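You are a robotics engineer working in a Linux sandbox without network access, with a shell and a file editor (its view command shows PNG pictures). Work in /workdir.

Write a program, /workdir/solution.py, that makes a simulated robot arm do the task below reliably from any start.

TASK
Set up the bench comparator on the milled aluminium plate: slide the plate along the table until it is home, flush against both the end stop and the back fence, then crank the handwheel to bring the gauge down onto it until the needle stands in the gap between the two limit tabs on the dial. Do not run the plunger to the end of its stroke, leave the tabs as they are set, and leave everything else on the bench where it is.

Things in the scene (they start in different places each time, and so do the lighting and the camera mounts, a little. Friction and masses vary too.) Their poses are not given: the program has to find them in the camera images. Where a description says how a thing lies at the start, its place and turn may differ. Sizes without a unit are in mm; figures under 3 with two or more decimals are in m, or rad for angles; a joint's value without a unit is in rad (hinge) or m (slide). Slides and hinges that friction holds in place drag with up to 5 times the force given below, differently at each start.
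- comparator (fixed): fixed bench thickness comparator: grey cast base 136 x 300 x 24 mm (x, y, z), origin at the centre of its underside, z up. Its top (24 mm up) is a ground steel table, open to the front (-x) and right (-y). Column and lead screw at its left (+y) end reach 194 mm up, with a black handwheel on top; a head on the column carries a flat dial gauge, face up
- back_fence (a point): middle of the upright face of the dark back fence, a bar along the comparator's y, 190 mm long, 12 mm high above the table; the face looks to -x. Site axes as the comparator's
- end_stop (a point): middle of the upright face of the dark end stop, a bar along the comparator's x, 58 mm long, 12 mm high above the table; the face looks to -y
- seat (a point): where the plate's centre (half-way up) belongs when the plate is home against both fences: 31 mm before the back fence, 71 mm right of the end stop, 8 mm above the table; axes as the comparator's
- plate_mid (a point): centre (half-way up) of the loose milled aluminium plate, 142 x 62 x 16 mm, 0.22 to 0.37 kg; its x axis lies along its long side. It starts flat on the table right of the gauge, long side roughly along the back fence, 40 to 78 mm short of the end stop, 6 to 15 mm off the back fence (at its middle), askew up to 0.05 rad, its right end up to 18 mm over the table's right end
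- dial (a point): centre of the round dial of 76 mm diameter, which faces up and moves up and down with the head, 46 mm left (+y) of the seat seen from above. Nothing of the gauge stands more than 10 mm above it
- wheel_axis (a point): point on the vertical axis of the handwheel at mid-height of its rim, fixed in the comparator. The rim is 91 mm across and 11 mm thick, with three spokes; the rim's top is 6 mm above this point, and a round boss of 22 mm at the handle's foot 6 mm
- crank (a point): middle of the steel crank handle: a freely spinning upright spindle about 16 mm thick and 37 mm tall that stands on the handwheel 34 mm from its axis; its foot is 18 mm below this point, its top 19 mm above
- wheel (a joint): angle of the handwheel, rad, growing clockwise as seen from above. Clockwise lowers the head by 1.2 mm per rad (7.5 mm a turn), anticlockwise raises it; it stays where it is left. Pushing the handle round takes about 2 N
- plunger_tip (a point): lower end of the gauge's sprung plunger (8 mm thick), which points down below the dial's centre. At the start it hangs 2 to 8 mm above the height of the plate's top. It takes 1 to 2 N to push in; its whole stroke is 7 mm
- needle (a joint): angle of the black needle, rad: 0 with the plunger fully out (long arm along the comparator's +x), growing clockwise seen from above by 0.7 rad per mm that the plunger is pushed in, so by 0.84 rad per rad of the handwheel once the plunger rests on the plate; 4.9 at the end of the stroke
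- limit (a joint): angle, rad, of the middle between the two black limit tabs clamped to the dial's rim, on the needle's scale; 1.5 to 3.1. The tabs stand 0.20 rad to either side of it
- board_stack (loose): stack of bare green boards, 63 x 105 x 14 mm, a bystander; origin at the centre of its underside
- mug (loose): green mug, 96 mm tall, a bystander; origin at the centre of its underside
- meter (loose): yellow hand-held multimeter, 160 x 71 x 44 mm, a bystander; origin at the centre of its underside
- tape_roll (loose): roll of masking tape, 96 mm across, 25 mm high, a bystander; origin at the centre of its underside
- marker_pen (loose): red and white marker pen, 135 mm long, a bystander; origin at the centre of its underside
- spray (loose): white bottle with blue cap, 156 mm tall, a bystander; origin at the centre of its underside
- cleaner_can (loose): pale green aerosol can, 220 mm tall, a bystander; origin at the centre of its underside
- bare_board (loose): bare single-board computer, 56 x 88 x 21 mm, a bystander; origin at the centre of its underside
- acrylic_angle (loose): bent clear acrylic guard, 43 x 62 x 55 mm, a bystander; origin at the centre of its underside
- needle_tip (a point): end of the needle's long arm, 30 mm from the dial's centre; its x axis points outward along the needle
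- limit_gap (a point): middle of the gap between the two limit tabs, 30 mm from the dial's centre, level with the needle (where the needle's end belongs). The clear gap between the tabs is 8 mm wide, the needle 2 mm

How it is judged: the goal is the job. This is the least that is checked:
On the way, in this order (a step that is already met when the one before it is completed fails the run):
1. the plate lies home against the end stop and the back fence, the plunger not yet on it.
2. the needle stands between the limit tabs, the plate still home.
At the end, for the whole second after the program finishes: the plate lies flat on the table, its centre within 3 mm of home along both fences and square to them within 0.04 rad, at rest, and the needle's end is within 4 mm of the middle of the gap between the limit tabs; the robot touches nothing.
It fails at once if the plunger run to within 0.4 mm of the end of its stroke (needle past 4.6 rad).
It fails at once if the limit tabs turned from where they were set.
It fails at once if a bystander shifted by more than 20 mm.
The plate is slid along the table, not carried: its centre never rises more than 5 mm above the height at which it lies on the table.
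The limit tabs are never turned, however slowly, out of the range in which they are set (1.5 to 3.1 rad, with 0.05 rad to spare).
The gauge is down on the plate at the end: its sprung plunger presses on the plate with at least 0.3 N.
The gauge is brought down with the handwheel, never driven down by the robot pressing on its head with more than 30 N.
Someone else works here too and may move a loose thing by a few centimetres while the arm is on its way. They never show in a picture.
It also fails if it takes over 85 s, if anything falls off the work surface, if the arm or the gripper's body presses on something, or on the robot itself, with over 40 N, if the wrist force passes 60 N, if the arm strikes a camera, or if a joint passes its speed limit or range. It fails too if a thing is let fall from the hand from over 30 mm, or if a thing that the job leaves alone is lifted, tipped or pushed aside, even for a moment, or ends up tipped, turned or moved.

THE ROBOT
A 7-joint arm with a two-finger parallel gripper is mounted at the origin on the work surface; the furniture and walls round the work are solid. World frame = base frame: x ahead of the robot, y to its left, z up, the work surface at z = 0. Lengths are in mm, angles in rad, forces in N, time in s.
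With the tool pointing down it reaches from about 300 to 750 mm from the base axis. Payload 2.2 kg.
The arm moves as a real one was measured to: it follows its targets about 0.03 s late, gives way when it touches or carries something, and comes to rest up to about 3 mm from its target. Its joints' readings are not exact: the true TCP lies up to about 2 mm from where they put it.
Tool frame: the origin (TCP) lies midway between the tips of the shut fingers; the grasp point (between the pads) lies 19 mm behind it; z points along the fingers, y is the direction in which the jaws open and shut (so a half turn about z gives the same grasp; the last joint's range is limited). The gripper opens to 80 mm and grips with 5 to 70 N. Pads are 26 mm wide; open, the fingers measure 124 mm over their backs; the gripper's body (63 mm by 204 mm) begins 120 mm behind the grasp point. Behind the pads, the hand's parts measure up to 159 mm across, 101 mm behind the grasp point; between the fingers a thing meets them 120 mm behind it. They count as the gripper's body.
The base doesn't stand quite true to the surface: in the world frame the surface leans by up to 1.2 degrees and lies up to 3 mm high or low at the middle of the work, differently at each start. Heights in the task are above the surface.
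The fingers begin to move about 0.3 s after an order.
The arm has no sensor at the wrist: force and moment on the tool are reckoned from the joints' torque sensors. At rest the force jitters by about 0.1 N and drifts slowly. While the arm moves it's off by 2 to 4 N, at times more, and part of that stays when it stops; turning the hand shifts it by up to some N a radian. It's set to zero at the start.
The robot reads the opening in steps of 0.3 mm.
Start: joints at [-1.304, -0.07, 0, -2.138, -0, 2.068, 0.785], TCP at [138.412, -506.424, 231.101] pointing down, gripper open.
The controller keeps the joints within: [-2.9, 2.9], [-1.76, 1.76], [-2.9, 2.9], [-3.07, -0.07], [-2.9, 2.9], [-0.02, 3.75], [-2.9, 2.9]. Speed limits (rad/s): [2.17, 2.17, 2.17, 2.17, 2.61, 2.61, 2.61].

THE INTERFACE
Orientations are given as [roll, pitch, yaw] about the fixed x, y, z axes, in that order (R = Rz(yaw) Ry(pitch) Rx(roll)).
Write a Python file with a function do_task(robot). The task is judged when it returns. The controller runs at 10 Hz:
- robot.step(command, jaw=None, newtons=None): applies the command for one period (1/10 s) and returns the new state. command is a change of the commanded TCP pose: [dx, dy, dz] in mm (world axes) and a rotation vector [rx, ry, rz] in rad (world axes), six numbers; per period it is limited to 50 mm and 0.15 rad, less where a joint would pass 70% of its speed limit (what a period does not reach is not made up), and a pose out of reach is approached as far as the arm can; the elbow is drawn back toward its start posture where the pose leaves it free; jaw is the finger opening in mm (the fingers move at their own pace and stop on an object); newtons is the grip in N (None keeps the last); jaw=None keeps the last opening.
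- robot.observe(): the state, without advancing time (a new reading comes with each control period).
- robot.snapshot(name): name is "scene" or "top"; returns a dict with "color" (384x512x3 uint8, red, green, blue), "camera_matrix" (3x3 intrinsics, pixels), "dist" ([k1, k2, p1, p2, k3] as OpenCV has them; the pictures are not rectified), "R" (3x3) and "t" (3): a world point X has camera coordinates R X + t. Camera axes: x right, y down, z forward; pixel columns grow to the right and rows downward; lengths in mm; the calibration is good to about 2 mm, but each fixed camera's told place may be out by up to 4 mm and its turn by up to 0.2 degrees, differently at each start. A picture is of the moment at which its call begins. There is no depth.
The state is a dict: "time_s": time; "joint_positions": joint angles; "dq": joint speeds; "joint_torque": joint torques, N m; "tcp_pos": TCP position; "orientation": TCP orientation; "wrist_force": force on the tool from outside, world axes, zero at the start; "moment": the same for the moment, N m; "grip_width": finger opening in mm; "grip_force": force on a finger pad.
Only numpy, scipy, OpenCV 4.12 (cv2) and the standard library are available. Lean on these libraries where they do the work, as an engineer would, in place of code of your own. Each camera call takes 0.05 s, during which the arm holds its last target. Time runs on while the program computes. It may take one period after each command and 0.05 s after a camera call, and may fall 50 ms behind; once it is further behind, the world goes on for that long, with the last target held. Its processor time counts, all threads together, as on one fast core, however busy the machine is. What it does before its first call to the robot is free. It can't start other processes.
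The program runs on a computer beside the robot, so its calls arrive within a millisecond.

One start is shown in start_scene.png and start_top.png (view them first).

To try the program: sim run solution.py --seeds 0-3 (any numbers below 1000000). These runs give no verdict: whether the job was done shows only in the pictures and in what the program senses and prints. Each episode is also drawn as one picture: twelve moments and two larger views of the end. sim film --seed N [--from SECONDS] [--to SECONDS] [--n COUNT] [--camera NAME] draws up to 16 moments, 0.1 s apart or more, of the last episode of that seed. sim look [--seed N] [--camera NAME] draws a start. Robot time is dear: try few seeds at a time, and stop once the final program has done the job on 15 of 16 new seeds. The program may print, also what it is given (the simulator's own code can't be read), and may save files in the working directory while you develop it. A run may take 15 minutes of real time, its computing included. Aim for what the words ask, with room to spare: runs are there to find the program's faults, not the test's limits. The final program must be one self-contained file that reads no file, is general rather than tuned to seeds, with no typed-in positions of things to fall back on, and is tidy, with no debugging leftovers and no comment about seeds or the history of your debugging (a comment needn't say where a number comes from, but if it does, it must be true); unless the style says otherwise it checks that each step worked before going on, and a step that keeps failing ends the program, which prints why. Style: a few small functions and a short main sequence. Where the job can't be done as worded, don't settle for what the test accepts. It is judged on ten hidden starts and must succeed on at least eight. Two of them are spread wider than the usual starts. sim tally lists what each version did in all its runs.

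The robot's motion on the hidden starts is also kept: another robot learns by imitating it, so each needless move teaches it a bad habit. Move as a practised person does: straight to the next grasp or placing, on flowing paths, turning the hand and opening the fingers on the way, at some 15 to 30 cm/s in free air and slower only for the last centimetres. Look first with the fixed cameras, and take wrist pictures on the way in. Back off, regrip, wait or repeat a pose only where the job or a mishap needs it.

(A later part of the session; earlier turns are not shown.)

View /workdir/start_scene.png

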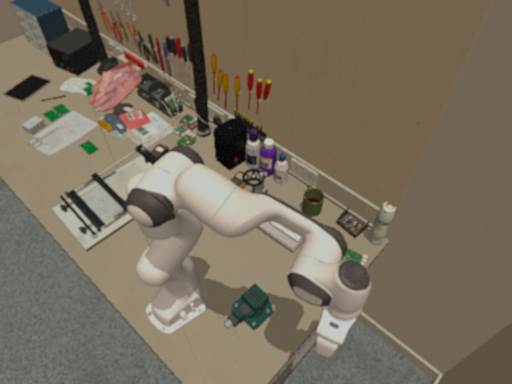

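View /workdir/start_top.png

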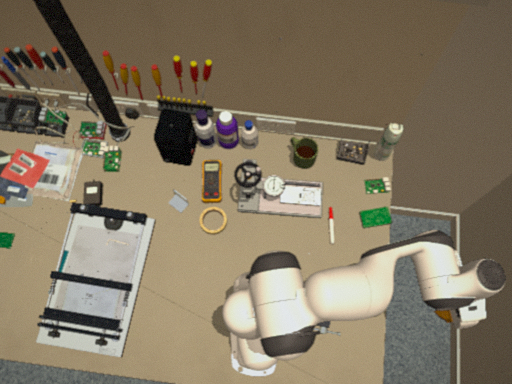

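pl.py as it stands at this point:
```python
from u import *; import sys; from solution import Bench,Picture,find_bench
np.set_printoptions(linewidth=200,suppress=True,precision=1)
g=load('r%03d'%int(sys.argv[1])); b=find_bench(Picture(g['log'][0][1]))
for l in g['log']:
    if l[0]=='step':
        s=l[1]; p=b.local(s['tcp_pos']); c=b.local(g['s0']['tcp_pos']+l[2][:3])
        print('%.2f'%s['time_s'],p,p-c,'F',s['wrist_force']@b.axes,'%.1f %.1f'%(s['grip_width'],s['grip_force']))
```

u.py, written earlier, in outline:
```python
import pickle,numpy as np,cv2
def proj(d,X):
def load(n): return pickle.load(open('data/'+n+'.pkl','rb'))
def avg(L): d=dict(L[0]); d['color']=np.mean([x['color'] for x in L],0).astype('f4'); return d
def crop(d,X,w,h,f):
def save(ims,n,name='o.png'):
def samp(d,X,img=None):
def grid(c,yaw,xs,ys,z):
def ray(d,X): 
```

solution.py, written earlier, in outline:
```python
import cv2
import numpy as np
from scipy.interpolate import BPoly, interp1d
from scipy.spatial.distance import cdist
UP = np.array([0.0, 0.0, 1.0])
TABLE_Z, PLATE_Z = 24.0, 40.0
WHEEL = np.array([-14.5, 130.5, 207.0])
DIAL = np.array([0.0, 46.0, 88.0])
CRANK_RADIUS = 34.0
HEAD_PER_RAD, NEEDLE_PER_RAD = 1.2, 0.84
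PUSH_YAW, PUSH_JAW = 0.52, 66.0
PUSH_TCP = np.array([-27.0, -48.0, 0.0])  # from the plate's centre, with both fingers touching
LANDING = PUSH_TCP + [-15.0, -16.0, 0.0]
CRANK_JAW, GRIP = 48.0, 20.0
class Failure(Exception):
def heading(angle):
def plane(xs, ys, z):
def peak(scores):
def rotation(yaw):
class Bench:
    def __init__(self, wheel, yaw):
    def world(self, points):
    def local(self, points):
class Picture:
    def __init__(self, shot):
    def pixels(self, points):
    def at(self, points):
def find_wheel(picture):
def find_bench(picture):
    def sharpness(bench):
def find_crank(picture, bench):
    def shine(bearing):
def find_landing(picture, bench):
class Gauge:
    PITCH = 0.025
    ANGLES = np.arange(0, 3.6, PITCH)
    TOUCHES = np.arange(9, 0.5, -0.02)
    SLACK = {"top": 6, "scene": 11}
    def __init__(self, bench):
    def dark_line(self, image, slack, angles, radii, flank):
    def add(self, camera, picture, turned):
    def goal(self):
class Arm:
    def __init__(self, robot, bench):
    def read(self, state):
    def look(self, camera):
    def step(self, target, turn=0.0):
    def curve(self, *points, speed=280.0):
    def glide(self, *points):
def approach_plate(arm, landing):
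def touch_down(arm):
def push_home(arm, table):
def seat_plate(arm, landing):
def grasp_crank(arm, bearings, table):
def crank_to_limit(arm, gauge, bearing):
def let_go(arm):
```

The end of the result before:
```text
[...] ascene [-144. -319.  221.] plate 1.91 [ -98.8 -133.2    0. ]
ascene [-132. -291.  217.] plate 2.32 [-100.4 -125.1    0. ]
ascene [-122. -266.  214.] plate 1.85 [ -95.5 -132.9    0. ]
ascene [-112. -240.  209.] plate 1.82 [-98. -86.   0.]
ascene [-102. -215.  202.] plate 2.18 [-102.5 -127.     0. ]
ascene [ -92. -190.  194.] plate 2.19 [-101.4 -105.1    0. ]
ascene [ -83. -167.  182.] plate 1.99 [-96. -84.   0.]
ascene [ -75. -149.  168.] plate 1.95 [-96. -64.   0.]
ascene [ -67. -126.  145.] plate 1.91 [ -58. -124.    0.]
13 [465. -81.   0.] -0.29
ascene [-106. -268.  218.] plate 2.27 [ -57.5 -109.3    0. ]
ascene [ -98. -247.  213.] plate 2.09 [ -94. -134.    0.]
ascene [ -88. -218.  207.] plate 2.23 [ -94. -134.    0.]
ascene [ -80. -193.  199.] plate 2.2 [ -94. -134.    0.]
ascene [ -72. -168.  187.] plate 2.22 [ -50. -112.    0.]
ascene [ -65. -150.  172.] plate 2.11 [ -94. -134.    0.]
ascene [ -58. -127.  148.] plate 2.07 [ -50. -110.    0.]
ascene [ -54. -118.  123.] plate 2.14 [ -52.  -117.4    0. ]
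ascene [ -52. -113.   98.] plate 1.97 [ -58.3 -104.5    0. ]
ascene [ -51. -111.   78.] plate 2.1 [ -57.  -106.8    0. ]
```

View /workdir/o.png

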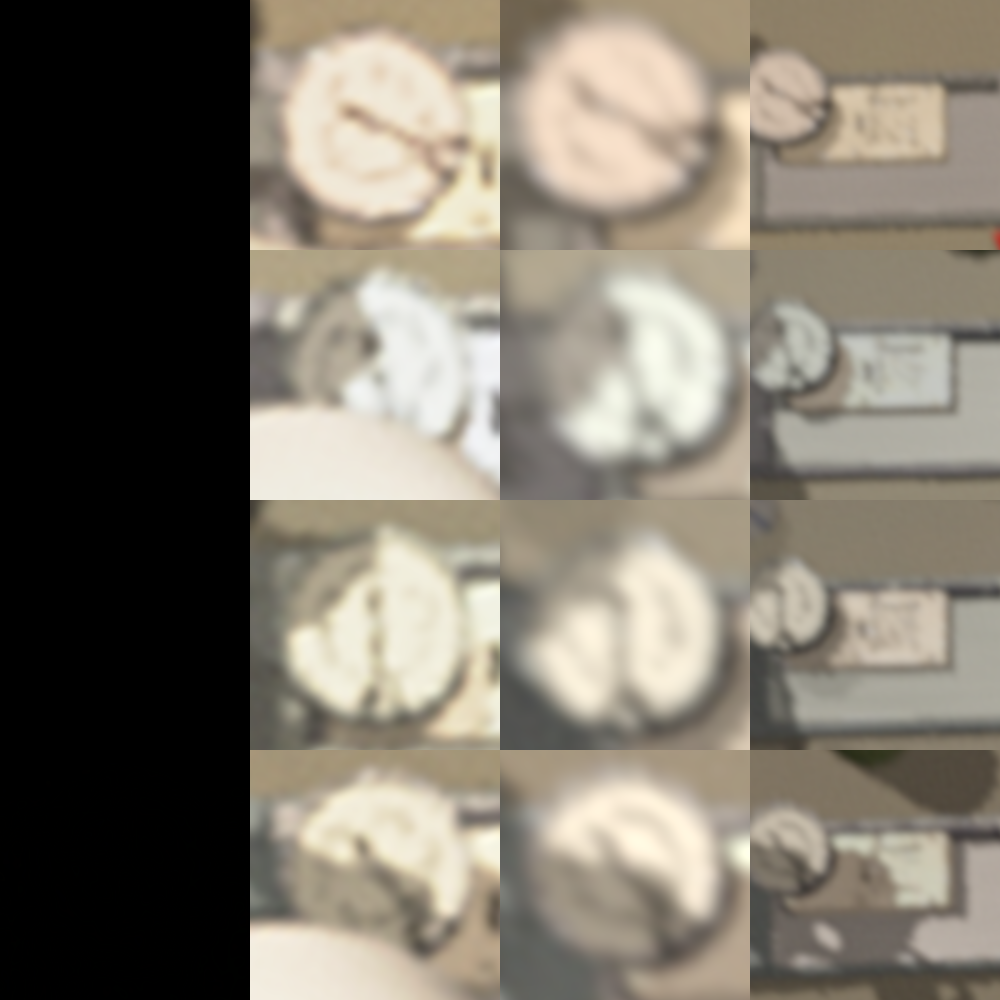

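```bash
cd /workdir; sed -i 's/im\*240\/np/im*240.\/np/' dv.py; python3 pl.py 13 | sed -n 24,125p; python3 -c "
from u import *; from solution import *
ims=[]
for n,ix in (('r013',[0,2,5,7,9,12,13,14]),('r011',[0,3,7,10]),('r010',[0,3,7,10])):
  g=load(n); L=[l for l in g['log'] if l[0]!='step']; b=find_bench(Picture(L[0][1]))
  ims+=[samp(L[i][1],b.world(plane(np.arange(80,-120,-.7),np.arange(90,-200,-.7),40))) for i in ix]
save(ims,4)"
```

View /workdir/o.png

```text
2.98 [ -50.4 -110.5   35.9] [-0.4 -0.5 -0.1] F [2.1 2.4 1.1] 66.0 0.0
3.08 [ -50.2 -110.5   34.9] [-0.2 -0.5  1.9] F [2.3 2.3 1.1] 66.0 0.0
3.18 [ -50.5 -110.1   32.8] [-0.5 -0.1  2.8] F [1.9 1.8 0.8] 66.0 0.0
3.28 [ -50.6 -110.2   28.9] [-0.6 -0.2  1.9] F [2.7 1.4 0.3] 66.0 0.0
3.38 [ -50.5 -110.4   25.5] [-0.5 -0.4  1.5] F [ 1.9  2.7 -0.2] 66.0 0.0
3.48 [ -50.4 -110.4   22.8] [-0.4 -0.4  1.8] F [3.  3.1 0.9] 66.0 0.0
3.58 [ -50.2 -110.3   20.4] [-0.2 -0.3  2.4] F [2.1 1.6 5.2] 66.0 2.2
3.68 [ -50.  -110.5   19.2] [ 0.  -0.5  4.2] F [ 0.5  2.1 10.3] 66.0 4.7
3.78 [ -48.6 -109.7   21.1] [-1.6 -2.7 -3.1] F [1.2 1.3 3.3] 66.0 1.9
3.88 [ -44.4 -105.3   25.6] [-0.9 -4.3  1.4] F [2.2 1.8 1.4] 66.0 0.0
3.98 [-41.  -96.9  25.8] [-1.5 -1.9  1.6] F [2.9 3.  1.6] 66.0 0.0
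4.08 [-37.5 -90.5  24.6] [-2.  -1.5  0.4] F [1.1 1.3 1. ] 66.0 0.2
4.18 [-33.3 -85.8  24.6] [-1.3 -2.8  0.3] F [2.1 0.6 0.2] 66.0 0.2
4.28 [-29.8 -79.6  24.8] [-1.7 -2.6  0.6] F [ 1.6  1.5 -0.5] 66.0 0.3
4.38 [-26.1 -72.8  24.8] [-1.6 -1.8  0.6] F [2.8 0.3 0.6] 66.0 0.3
4.48 [-22.2 -66.8  24.7] [-1.8 -1.8  0.5] F [1.9 1.8 1.2] 66.0 0.3
4.58 [-18.8 -61.5  24.7] [-2.2 -2.5  0.4] F [2.1 0.3 0.7] 66.0 0.4
4.68 [-15.6 -55.5  24.5] [-3.  -2.5  0.3] F [0.4 0.2 0.6] 66.0 1.5
4.78 [-12.9 -49.4  24.2] [-3.3 -2.4  0. ] F [-1.8  0.9  2.8] 66.0 3.1
4.88 [-13.8 -48.4  24.1] [ 1.1  3.  -0.2] F [3.  5.  0.8] 66.0 0.2
4.98 [-14.2 -53.6  26.9] [ 1.2 -1.2 -4.6] F [ 2.1  1.4 -0.5] 66.0 0.0
5.08 [-13.8 -56.1  38.1] [ 2.6 -1.5 -7.8] F [ 2.   1.2 -1.1] 66.0 0.0
5.18 [-15.  -58.3  58.6] [ 2.8  0.2 -8.7] F [ 2.1  1.8 -0.3] 66.0 0.0
5.28 [-16.7 -64.1  86.2] [ 2.9  0.8 -9.6] F [ 2.6  2.5 -1.6] 66.0 0.0
5.38 [-18.8 -71.9 117. ] [ 2.5  0.8 -7. ] F [1.9 1.4 1.2] 66.0 0.0
5.48 [-21.1 -80.  145.2] [ 1.9  1.7 -6.5] F [3.4 2.  0.6] 66.0 0.0
5.58 [-22.7 -89.8 171.2] [ 1.9  2.6 -7.6] F [3.1 2.3 1.1] 66.0 0.0
5.68 [ -24.1 -101.2  197.6] [ 2.1  3.3 -7.7] F [ 3.2  2.3 -0.8] 66.0 0.0
5.78 [ -25.8 -113.2  222.7] [ 1.6  2.9 -4.8] F [1.7 2.1 1.3] 66.0 0.0
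5.88 [ -27.3 -124.1  241.9] [ 1.   2.6 -3.6] F [2.8 0.9 1.5] 66.0 0.0
5.98 [ -27.9 -133.3  255.8] [ 1.1  2.3 -3.7] F [2.1 2.4 0.6] 66.0 0.0
6.08 [ -28.3 -141.   266.8] [ 1.2  1.7 -3. ] F [1.1 2.3 1.1] 66.0 0.0
6.18 [ -28.8 -146.5  274.9] [ 1.   1.  -1.8] F [2.5 2.2 1.5] 66.0 0.0
6.28 [ -29.1 -149.4  279.2] [ 0.9  0.6 -0.8] F [1.4 1.5 2. ] 66.0 0.0
6.43 [ -29.5 -148.2  279.6] [ 1.1 -4.9  0. ] F [2.4 1.9 1.2] 66.0 0.0
6.53 [ -30.7 -137.7  277.7] [ 1.2 -7.4  1.1] F [2.  0.  1.3] 66.0 0.0
6.63 [ -33.  -119.2  271.8] [ 0.5 -6.   5.3] F [0.5 2.5 1.6] 66.0 0.0
6.73 [ -35.3 -100.5  255.9] [-0.2 -4.4  9.9] F [2.7 2.8 2.1] 66.0 0.0
6.83 [-38.  -86.9 230.4] [-1.8 -2.3  8.5] F [2.2 3.7 0.4] 66.0 0.0
6.93 [-38.8 -79.5 203.5] [-1.9 -2.5  7.3] F [ 2.3  3.  -0.3] 66.0 0.0
7.08 [-38.4 -83.9 179.6] [ 0.8 11.4  9.8] F [3.4 5.9 3.9] 66.0 0.0
7.18 [ -42.1 -104.7  155.9] [-1.7  1.4 12.7] F [ 0.5 -0.5  2.6] 66.0 0.0
7.28 [ -44.1 -114.7  123.5] [-2.8 -1.9  7.1] F [1.5 0.1 0.7] 66.0 0.0
7.38 [ -42.9 -115.3   97.2] [-1.3  1.6  3.8] F [1.8 3.3 1.1] 66.0 0.0
7.48 [ -42.7 -117.6   78.9] [-0.8  2.   4.6] F [2.8 2.3 0.8] 66.0 0.0
7.58 [ -43.2 -120.6   63.6] [-1.2  0.7  4.6] F [2.4 1.4 0.2] 66.0 0.0
7.68 [ -43.2 -121.8   50.3] [-1.   0.6  2.9] F [1.9 2.2 0.2] 66.0 0.0
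7.78 [ -42.7 -122.1   41.2] [-0.5  0.9  1.4] F [3.4 1.2 0.1] 66.0 0.0
7.88 [ -42.4 -122.7   36.7] [-0.2  0.7  0.7] F [ 2.3  2.9 -0.4] 66.0 0.0
7.98 [ -42.4 -123.    34.8] [-0.2  0.4  1.8] F [2.1 1.5 0.9] 66.0 0.0
8.08 [ -42.6 -123.    32.4] [-0.4  0.5  2.4] F [2.9 2.4 1.2] 66.0 0.0
8.18 [ -42.6 -123.    28.9] [-0.4  0.5  1.9] F [3.6 2.2 0.8] 66.0 0.0
8.28 [ -42.6 -123.    25.6] [-0.4  0.4  1.6] F [3.4 0.6 1.9] 66.0 0.0
8.38 [ -42.5 -123.1   22.8] [-0.3  0.3  1.8] F [1.5 0.9 0.9] 66.0 0.0
8.48 [ -42.2 -123.2   21. ] [0.  0.3 3. ] F [-0.4  2.3  8.8] 66.0 4.4
8.58 [ -41.  -122.8   22.8] [-1.8 -2.4 -3.2] F [ 0.7  1.7 -0.4] 66.0 0.0
8.68 [ -36.6 -118.7   26.8] [-0.9 -4.2  0.9] F [2.6 1.7 1.1] 66.0 0.0
8.78 [ -33.2 -110.4   27.5] [-1.5 -1.9  1.6] F [1.7 2.7 0.9] 66.0 0.0
8.88 [ -29.5 -103.8   26.5] [-1.8 -1.3  0.6] F [1.8 1.9 0.3] 66.0 0.0
8.98 [-25.2 -98.9  26.2] [-1.5 -2.5  0.2] F [1.5 0.7 0.9] 66.0 0.0
9.08 [-21.2 -93.   26.5] [-1.4 -2.6  0.6] F [1.9 2.1 1.3] 66.0 0.0
9.18 [-17.3 -86.5  26.7] [-1.5 -2.1  0.8] F [2.1 1.2 1.2] 66.0 0.0
9.28 [-13.4 -80.5  26.6] [-1.6 -2.1  0.6] F [2.6 2.3 0.5] 66.0 0.0
9.38 [-13.4 -78.9  26. ] [ 1.9  3.6 -0.6] F [2.1 4.  1.5] 66.0 0.0
9.48 [-14.4 -83.5  28.7] [ 1.5 -0.  -4.8] F [ 1.6  0.6 -1.2] 66.0 0.0
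9.58 [-14.4 -85.9  39.9] [ 2.4 -0.5 -7.3] F [ 2.8  2.2 -0.6] 66.0 0.0
9.68 [-15.4 -87.7  59.6] [ 2.6  0.9 -8.1] F [ 2.9  2.2 -0.7] 66.0 0.0
9.78 [-17.1 -92.3  85.6] [ 2.7  1.2 -9.3] F [2.1 3.  0.2] 66.0 0.0
9.88 [-19.1 -98.6 115.1] [ 2.4  0.4 -6.9] F [0.4 1.6 1.4] 66.0 0.0
9.98 [ -21.2 -104.5  142.7] [ 1.9  0.8 -6.4] F [1.6 2.2 0. ] 66.0 0.0
10.08 [ -22.8 -110.6  168.3] [ 1.9  1.8 -7.5] F [3.3 3.  0.2] 66.0 0.0
10.18 [ -24.  -117.9  194.6] [ 2.1  2.4 -7.8] F [3.6 1.8 0. ] 66.0 0.0
10.28 [ -25.7 -125.8  219.9] [ 1.6  2.  -5. ] F [2.8 2.7 1.1] 66.0 0.0
10.38 [ -27.2 -132.8  239.7] [ 1.   1.9 -3.8] F [ 1.5  3.6 -0. ] 66.0 0.0
10.48 [ -27.9 -138.8  254.4] [ 1.1  1.8 -3.8] F [2.6 3.5 0.9] 66.0 0.0
10.58 [ -28.3 -143.8  266.1] [ 1.3  1.3 -3.1] F [2.5 1.  0.8] 66.0 0.0
10.68 [ -28.8 -147.5  274.6] [ 1.1  0.9 -1.8] F [2.8 1.3 0.9] 66.0 0.0
10.78 [ -29.2 -149.4  279.2] [ 0.8  0.6 -0.8] F [2.6 1.1 0.4] 66.0 0.0
10.93 [ -29.5 -148.1  279.7] [ 1.1 -4.8  0. ] F [2.6 0.6 1. ] 66.0 0.0
11.03 [ -30.8 -137.8  277.7] [ 1.1 -7.4  1.1] F [ 2.5 -0.5  0.5] 66.0 0.0
11.13 [ -32.9 -119.3  271.8] [ 0.6 -6.1  5.3] F [2.  1.9 1.2] 66.0 0.0
11.23 [ -35.3 -100.5  255.9] [-0.2 -4.4  9.9] F [3.2 2.8 3.2] 66.0 0.0
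11.33 [-38.  -86.9 230.4] [-1.8 -2.3  8.5] F [1.8 3.8 0.9] 66.0 0.0
11.43 [-38.8 -79.5 203.5] [-1.9 -2.5  7.3] F [2.  2.3 1. ] 66.0 0.0
11.58 [-37.8 -75.7 179.6] [-0.3 -3.7  9.8] F [2.2 0.8 2.6] 66.0 0.0
11.68 [-39.6 -71.5 155.8] [-1.9 -2.6 12.6] F [1.8 1.9 2.4] 66.0 0.0
11.78 [-40.6 -67.7 123.6] [-2.7 -0.5  7.1] F [1.9 3.2 1.5] 66.0 0.0
11.88 [-39.6 -66.8  97.4] [-1.6 -0.4  4. ] F [ 3.7  2.  -1.3] 66.0 0.0
11.98 [-39.  -66.8  78.9] [-1.  -0.7  4.6] F [3.4 2.8 1.9] 66.0 0.0
12.08 [-39.2 -66.6  63.5] [-1.2 -0.5  4.5] F [2.3 1.3 1.8] 66.0 0.0
12.18 [-39.2 -66.2  50.4] [-1.2 -0.2  2.9] F [1.  1.5 0.3] 66.0 0.0
12.28 [-38.7 -66.3  41.3] [-0.7 -0.3  1.5] F [2.4 2.3 0.1] 66.0 0.0
12.38 [-38.4 -66.5  36.7] [-0.4 -0.5  0.7] F [3.  1.6 0.6] 66.0 0.0
12.48 [-38.3 -66.4  34.8] [-0.3 -0.4  1.8] F [2.  2.5 1.1] 66.0 0.0
12.58 [-38.5 -66.3  32.4] [-0.5 -0.3  2.4] F [ 3.4  2.1 -0. ] 66.0 0.0
12.68 [-38.6 -66.3  29. ] [-0.6 -0.3  2. ] F [ 2.7  1.3 -1.1] 66.0 0.0
12.78 [-38.5 -66.4  25.6] [-0.5 -0.4  1.6] F [2.8 2.1 0.8] 66.0 0.0
12.88 [-38.4 -66.4  22.9] [-0.4 -0.4  1.9] F [1.8 3.1 1.5] 66.0 0.5
12.98 [-38.1 -66.4  22. ] [-0.1 -0.4  4. ] F [-2.2  3.2  9.7] 66.0 5.1
13.08 [-36.7 -65.6  23.6] [-1.7 -2.6 -3.4] F [ 1.   2.5 -0.5] 66.0 0.0
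13.18 [-32.2 -60.9  27.7] [-0.7 -3.9  0.7] F [2.6 0.6 1.6] 66.0 0.0
13.28 [-29.  -53.1  28.8] [-1.5 -2.1  1.8] F [0.7 2.2 0.9] 66.0 0.0
wheel 0.6052642 0.95823175
wheel 0.58748364 0.8914675
wheel 0.5676331 0.8622211
```

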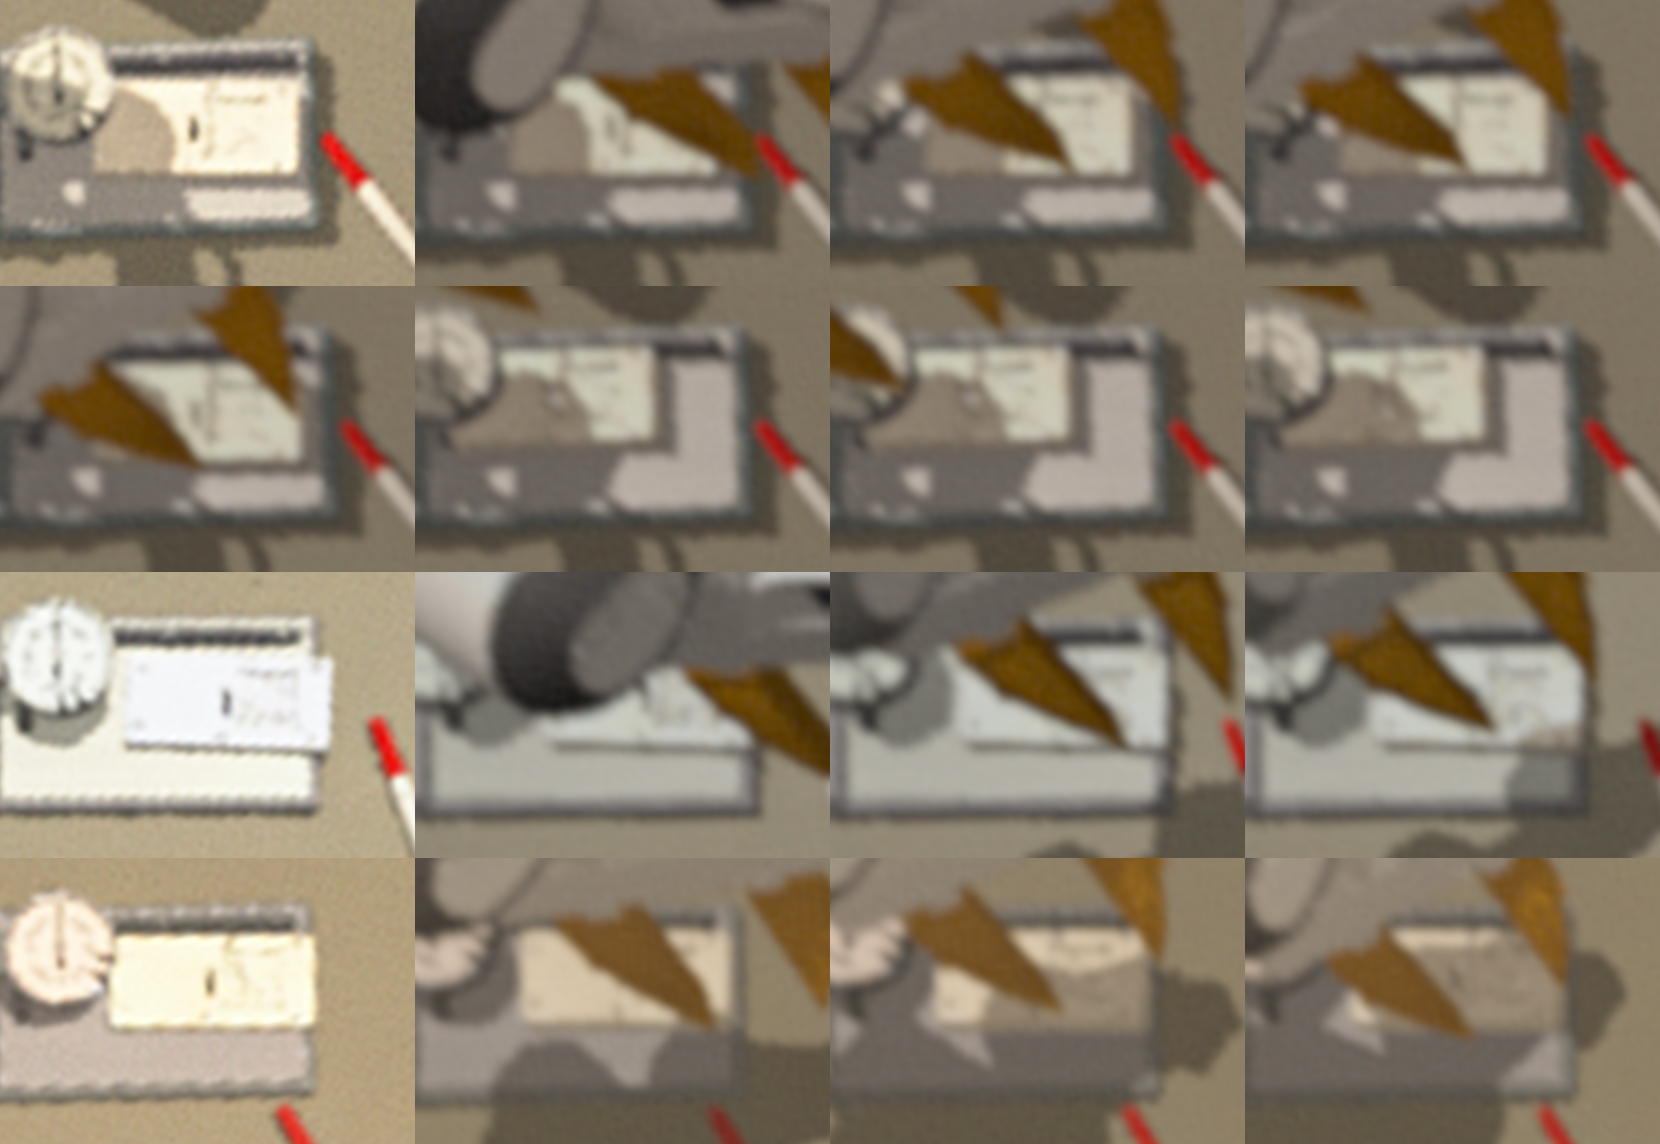

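```bash
cd /workdir; sim film --seed 11 --from 3.6 --to 6.3 --n 4 --camera scene; python3 pl.py 13 | sed -n 126,140p; python3 -c "
from u import *
g=load('r013')
for l in g['log'][::6]:
  if l[0]=='step': print(round(l[1]['time_s'],1),l[1]['orientation'].round(3),l[2][5].round(2))" | head -20
```

```text
picture: /workdir/pics/part_1_11.png
13.38 [-25.8 -46.8  27.6] [-1.7 -1.8  0.6] F [1.8 0.  0.9] 66.0 0.7
13.48 [-24.1 -45.5  27. ] [-3.9 -6.5 -0. ] F [-0.7 -3.6  0.8] 66.0 2.5
13.58 [-23.2 -44.7  26.9] [ -5.7 -10.7  -0.1] F [ -5.  -10.7   2.9] 66.0 6.0
13.68 [-23.2 -44.5  26.9] [ -6.1 -11.8  -0. ] F [ -5.6 -13.1   2.9] 66.0 7.1
13.78 [-23.6 -46.3  26.7] [ 1.5  0.2 -0.2] F [ 1.9  2.2 -0.2] 66.0 0.4
13.88 [-25.4 -49.4  28.8] [ 1.6  0.3 -4. ] F [ 2.3  2.6 -1.1] 66.0 0.0
13.98 [-26.5 -53.1  38.9] [ 2.5  0.4 -7.2] F [ 1.9  2.7 -1.4] 66.0 0.0
14.08 [-27.6 -56.7  58.1] [ 2.7  0.1 -8.4] F [ 2.9  2.4 -0.2] 66.0 0.0
14.18 [-28.7 -59.5  84.7] [ 2.4 -0.6 -9.6] F [2.7 3.4 0.2] 66.0 0.0
14.28 [-29.3 -60.4 115.1] [ 1.9 -1.2 -7.1] F [1.  2.6 1. ] 66.0 0.0
14.38 [-29.7 -60.2 143.3] [ 1.4 -2.4 -6.6] F [0.8 0.6 0.7] 66.0 0.0
14.48 [-29.3 -58.1 169.7] [ 1.4 -3.5 -7.9] F [ 2.8  1.3 -0.7] 59.9 0.0
14.58 [-28.6 -53.  196.8] [ 1.6 -4.  -8. ] F [ 2.1  2.2 -0.1] 50.8 0.0
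14.68 [-28.3 -44.9 224. ] [ 1.4 -4.8 -7.2] F [3.6 1.1 1.4] 48.4 0.0
14.78 [-28.2 -33.1 249.4] [ 1.2 -5.9 -6.4] F [ 1.6  1.7 -0.4] 48.1 0.0
0.7 [ 3.137  0.006 -0.86 ] 0.46
1.3 [ 3.139  0.006 -0.211] 1.12
1.7 [3.14  0.005 0.093] 1.41
3.2 [-3.139e+00  1.000e-03  2.270e-01] 1.53
3.8 [-3.142e+00 -1.000e-03  2.290e-01] 1.53
4.4 [-3.141e+00 -3.000e-03  2.270e-01] 1.53
5.0 [3.14e+00 1.00e-03 2.24e-01] 1.53
5.6 [ 3.135 -0.004  0.224] 1.53
6.2 [ 3.142e+00 -3.000e-03  2.230e-01] 1.53
6.7 [-3.139  0.006  0.23 ] 1.53
7.3 [-3.134  0.005  0.222] 1.53
7.9 [-3.138e+00  2.000e-03  2.240e-01] 1.53
8.5 [-3.139e+00  1.000e-03  2.240e-01] 1.53
9.1 [-3.141e+00 -3.000e-03  2.270e-01] 1.53
9.7 [ 3.137e+00 -2.000e-03  2.250e-01] 1.53
10.3 [ 3.139 -0.007  0.223] 1.53
11.4 [-3.14   0.007  0.229] 1.53
12.0 [-3.136e+00  3.000e-03  2.270e-01] 1.53
12.6 [-3.138e+00  1.000e-03  2.270e-01] 1.53
13.2 [ 3.141 -0.004  0.227] 1.53
```

View /workdir/pics/part_1_11.png

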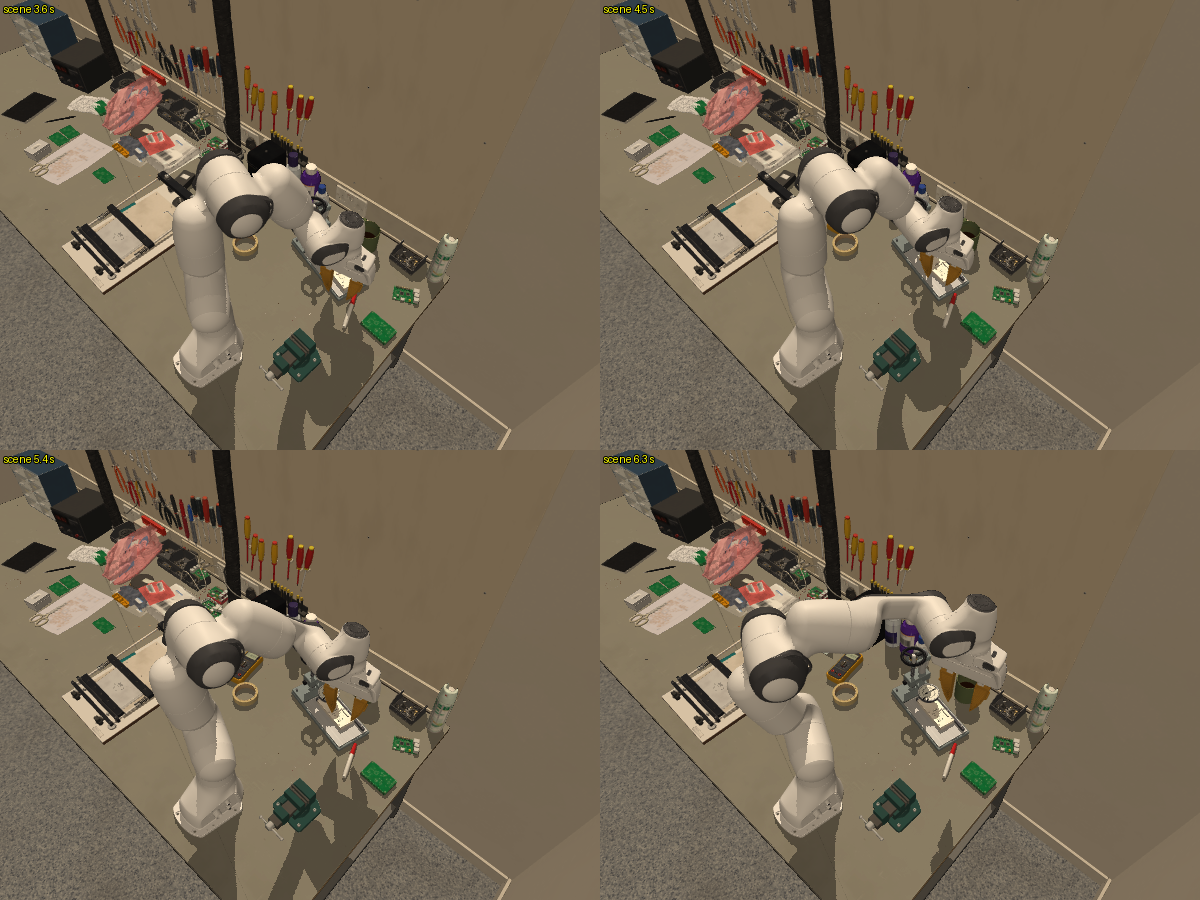

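```bash
cd /workdir; for n in 10 11 12; do echo == $n; python3 pl.py $n | awk '{t=$1+0; if(t>3.2&&t<5.6)print}'; done; for n in 10 11 12 13; do echo == $n;  python3 pl.py $n | grep -B3 -m1 ' 20.0$'; done
```

```text
== 10
3.28 [ -48.6 -122.    28.9] [-0.6  0.   1.9] F [ 2.  -2.3  1.2] 66.0 0.0
3.38 [ -48.6 -122.2   25.4] [-0.6 -0.2  1.4] F [ 1.7 -1.9  1.6] 66.0 0.0
3.48 [ -48.3 -122.3   24.1] [-0.3 -0.3  3.1] F [-0.1 -1.3  9.2] 66.0 4.2
3.58 [ -46.9 -121.7   25.8] [-1.9 -2.7 -3.3] F [ 1.3 -3.5 -1.2] 66.0 0.0
3.68 [ -42.5 -117.    29.7] [-1.  -4.   0.5] F [ 2.3 -4.3  1.9] 66.0 0.0
3.78 [ -38.9 -108.9   30.3] [-1.4 -1.9  1.1] F [ 1.7 -3.   0.7] 66.0 0.6
3.88 [ -35.7 -103.    29.8] [-1.8 -2.   0.7] F [ 1.1 -3.  -0.4] 66.0 0.2
3.98 [-31.9 -97.8  29.6] [-1.4 -2.8  0.5] F [ 3. -4. -0.] 66.0 0.4
4.08 [-28.6 -91.8  29.6] [-2.1 -2.8  0.4] F [ 1.1 -3.2 -0.7] 66.0 0.3
4.18 [-24.8 -85.3  29.6] [-1.7 -2.3  0.5] F [ 0.6 -3.7  0.4] 66.0 0.9
4.28 [-23.3 -79.5  29.2] [-3.4 -2.5  0.1] F [-1.8 -3.2  1.1] 66.0 2.1
4.38 [-23.1 -74.6  29.1] [-5.1 -3.6 -0. ] F [-4.  -5.7  2.6] 66.0 3.3
4.48 [-23.  -69.2  28.9] [-5.8 -4.2 -0.3] F [-5.2 -5.8  4.7] 66.0 4.6
4.58 [-23.  -63.5  28.7] [-6.1 -4.5 -0.5] F [-8.2 -6.5  5.8] 66.0 5.5
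4.68 [-23.4 -57.8  28.8] [-5.3 -4.8 -0.4] F [-5.7 -6.   2.6] 66.0 4.4
4.78 [-23.5 -51.1  28.8] [-5.4 -4.1 -0.3] F [-6.7 -4.6  2.9] 66.0 4.5
4.88 [-23.7 -49.3  28.8] [-5.1 -8.3 -0.4] F [ -5.4 -12.2   2.2] 66.0 7.2
4.98 [-23.7 -48.8  28.8] [ -5.2 -11.5  -0.3] F [ -4.8 -17.7  -0.6] 66.2 9.6
5.08 [-23.7 -48.8  28.8] [ -5.6 -12.3  -0.3] F [ -4.8 -18.8   0.2] 66.2 10.2
5.18 [-24.6 -50.2  28.8] [ 1.   0.6 -0. ] F [ 1.2 -2.4 -0.3] 66.0 1.6
5.28 [-26.4 -54.2  31. ] [ 1.2 -0.1 -3.9] F [ 1.2 -3.  -1.1] 66.0 0.0
5.38 [-27.3 -58.8  41. ] [ 2.2 -0.9 -7.6] F [ 2.7 -2.8 -2.2] 66.0 0.0
5.48 [-28.7 -62.3  60.9] [ 2.2 -1.1 -9.1] F [ 0.7 -2.7 -0.7] 66.0 0.0
5.58 [-29.5 -65.2  88.7] [  1.9  -2.1 -10. ] F [ 2.7 -2.9 -0.9] 66.0 0.0
== 11
3.28 [ -53.3 -131.5   36.5] [-0.7  0.1  0.5] F [-0.5 -0.5  0.1] 66.0 0.0
3.38 [ -53.1 -132.1   34.4] [-0.4 -0.5  1.4] F [ 0.1 -0.8 -0.1] 66.0 0.0
3.48 [ -53.1 -132.    32.4] [-0.5 -0.5  2.5] F [ 0.2 -0.7  0.7] 66.0 0.0
3.58 [ -53.3 -131.7   29.1] [-0.6 -0.2  2.1] F [0.8 0.  0.1] 66.0 0.0
3.68 [ -53.2 -131.8   25.7] [-0.5 -0.3  1.7] F [0.9 0.  4.7] 66.0 2.5
3.78 [ -52.9 -131.8   25.1] [-0.3 -0.3  4.1] F [-1.  -0.1  8.6] 66.0 4.8
3.88 [ -51.5 -131.2   26.9] [-1.9 -2.7 -3.2] F [ 0.6 -1.3 -1.1] 66.0 0.2
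3.98 [ -46.9 -126.6   31. ] [-0.8 -4.   0.9] F [-0.6 -1.   0.1] 66.0 0.0
4.08 [ -44.3 -118.4   31.7] [-1.1 -1.8  1.6] F [ 0.6 -2.7  0.8] 66.0 1.6
4.18 [ -41.7 -112.3   30.7] [-2.  -1.8  0.6] F [-0.1 -2.2  0.7] 66.0 1.1
4.28 [ -37.9 -107.1   30.5] [-1.3 -2.5  0.4] F [ 1.1 -2.  -0.1] 66.0 0.4
4.38 [ -34.4 -100.9   30.8] [-1.6 -2.4  0.6] F [ 0.4 -1.3  0.1] 66.0 0.2
4.48 [-31.  -94.4  30.8] [-1.5 -1.9  0.7] F [ 0.2  0.  -1.2] 66.0 0.2
4.58 [-28.2 -88.5  30.5] [-2.1 -2.   0.4] F [-1.3 -2.  -0.4] 66.0 0.7
4.68 [-26.1 -83.   30.3] [-2.5 -2.5  0.2] F [-0.3 -0.8  0.7] 66.0 0.6
4.78 [-23.4 -76.9  30.3] [-2.9 -2.4  0.2] F [-0.7 -1.   0.2] 66.0 1.3
4.88 [-22.8 -71.4  30.1] [-5.1 -2.9 -0.1] F [-6.1 -4.   2. ] 66.0 3.3
4.98 [-22.8 -66.3  30.1] [-5.2 -3.8 -0. ] F [-4.2 -3.1  1.7] 66.0 3.4
5.08 [-22.7 -60.2  30.1] [-6.2 -3.7 -0.1] F [-6.2 -3.1  1.2] 66.0 3.8
5.18 [-22.6 -54.1  30. ] [-6.3 -3.6 -0.1] F [-6.6 -3.3  3.1] 66.0 4.0
5.28 [-22.7 -51.1  30. ] [-6.2 -6.5 -0.2] F [-6.3 -6.   2.6] 66.0 5.7
5.38 [-22.7 -50.5  30. ] [ -6.3 -11.6  -0.2] F [ -6.3 -14.1   1.7] 66.2 8.3
5.48 [-22.7 -50.2  29.9] [ -6.3 -13.   -0.2] F [ -6.1 -16.2   2.4] 66.2 9.7
5.58 [-23.6 -51.7  29.7] [ 1.1  0.6 -0.2] F [ 0.2 -1.   0.3] 66.0 2.0
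== 12
3.27 [ -58.1 -107.4   36.6] [-0.7 -0.2  0.6] F [ 5.1 -2.6  0.8] 66.0 0.0
3.38 [ -57.8 -107.9   34.4] [-0.4 -0.7  1.4] F [ 6.1 -2.4  1.1] 66.0 0.0
3.48 [ -57.9 -107.8   32.5] [-0.4 -0.6  2.5] F [ 4.6 -2.2  1.7] 66.0 0.0
3.58 [ -58.1 -107.6   29.2] [-0.6 -0.3  2.2] F [ 5.6 -2.9  1. ] 66.0 0.0
3.67 [ -58.  -107.7   25.7] [-0.6 -0.5  1.7] F [ 6.  -2.3  0.9] 66.0 0.0
3.77 [ -57.7 -107.9   23.2] [-0.3 -0.6  2.2] F [ 2.8 -1.7  7. ] 66.0 3.6
3.88 [ -56.2 -107.1   25. ] [-1.7 -2.8 -3.2] F [ 3.1 -3.4 -1.1] 66.0 0.0
3.98 [ -51.7 -102.    29.1] [-0.7 -3.7  0.9] F [ 5.5 -2.9  0.8] 66.0 0.0
4.08 [-48.5 -93.8  29.9] [-1.6 -1.5  1.7] F [ 4.2 -2.7  0.4] 66.0 0.3
4.17 [-44.9 -87.9  28.9] [-2.  -1.7  0.7] F [ 3.4 -3.3  0.7] 66.0 0.7
4.28 [-40.6 -83.   28.6] [-1.3 -2.7  0.4] F [ 5.3 -3.6  1.3] 66.0 0.2
4.38 [-36.8 -76.8  28.9] [-1.5 -2.5  0.7] F [ 4.4 -3.1  0.6] 66.0 0.2
4.47 [-33.3 -70.2  28.9] [-2.  -2.   0.7] F [ 3.7 -2.6  0.8] 66.0 0.4
4.58 [-29.7 -64.4  28.7] [-2.2 -2.1  0.5] F [ 4.2 -2.3  0.9] 66.0 0.4
4.67 [-26.6 -58.9  28.4] [-3.1 -2.6  0.2] F [ 0.7 -3.8  1.1] 66.0 2.0
4.78 [-26.3 -54.2  28.1] [-5.1 -3.9 -0.1] F [-0.9 -5.6  2.7] 66.0 3.6
4.88 [-26.3 -48.9  28.2] [-6.5 -4.6 -0. ] F [-2.6 -5.1  3.6] 66.0 4.3
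4.97 [-26.3 -47.4  28.1] [-7.2 -9.1 -0.1] F [ -2.9 -13.4   4.2] 66.0 8.2
5.08 [-26.2 -47.1  28.2] [ -7.6 -11.9  -0. ] F [ -3.4 -16.9   4.5] 66.2 9.4
5.17 [-26.2 -47.   28.2] [ -7.8 -13.1  -0. ] F [ -3.7 -18.1   4.9] 66.2 10.0
5.28 [-27.2 -48.4  28. ] [ 1.   0.6 -0.2] F [ 3.3 -1.7  2.2] 66.0 2.5
5.38 [-28.7 -52.5  30.3] [ 1.3 -0.2 -3.7] F [ 4.4 -2.2 -0.5] 66.0 0.0
5.47 [-29.7 -57.   40. ] [ 2.3 -0.9 -7.2] F [ 5.4 -2.1 -1.9] 66.0 0.0
5.58 [-30.6 -60.3  59.1] [ 2.8 -1.  -8.6] F [ 4.6 -2.4 -0.5] 66.0 0.0
== 10
7.38 [ 15.2 114.5 226.8] [-0.6 -0.6 -0.3] F [ 1.8 -2.3  1.2] 32.2 0.0
7.48 [ 15.2 114.6 227. ] [-0.6 -0.5 -0.1] F [ 2.1 -2.2  1.5] 22.3 0.0
7.58 [ 16.2 112.5 227.3] [ 0.4 -2.6  0.1] F [ 0.6 -2.9 -1.5] 13.3 19.9
7.68 [ 16.1 112.  227.2] [1.6 2.4 0. ] F [ 1.1 -0.1  0.8] 13.3 20.0
== 11
7.78 [-26.6  97.9 227.8] [-0.4 -0.7 -0.4] F [ 0.8 -1.3  0.3] 32.2 0.0
7.88 [-26.6  98.  227.8] [-0.5 -0.5 -0.3] F [ 1.1 -1.5  0.4] 22.3 0.0
7.98 [-26.3  97.2 227.9] [-0.1 -1.4 -0.2] F [-0.   0.3  0.6] 13.3 19.9
8.08 [-26.7  97.4 227.9] [ 2.7 -1.1 -0.2] F [ 2.9 -1.5 -0.5] 13.3 20.0
== 12
7.47 [-28.8  98.7 225.9] [-0.5 -0.7 -0.3] F [ 5.  -2.3  0.8] 32.2 0.0
7.58 [-28.8  98.8 226.1] [-0.5 -0.6 -0.1] F [ 5.2 -2.3  0.9] 22.3 0.0
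7.67 [-28.7  98.6 226.2] [-0.4 -0.8  0.1] F [ 5.3 -1.2  0. ] 13.3 19.9
7.78 [-29.   98.8 226.2] [ 2.7 -1.3 -0. ] F [ 7.7 -2.9  0.8] 13.3 20.0
== 13
15.98 [-33.9 101.7 224.7] [-0.4 -0.6 -0.3] F [2.1 1.8 1.2] 32.2 0.0
16.08 [-33.9 101.8 224.8] [-0.4 -0.5 -0.2] F [2.2 1.8 1.1] 22.3 0.0
16.18 [-33.6 101.  224.9] [-0.1 -1.3 -0.1] F [3.  3.3 0.7] 13.3 19.9
16.28 [-34.  101.3 224.9] [ 2.4 -1.7 -0.1] F [ 5.3  1.  -0. ] 13.3 20.0
```

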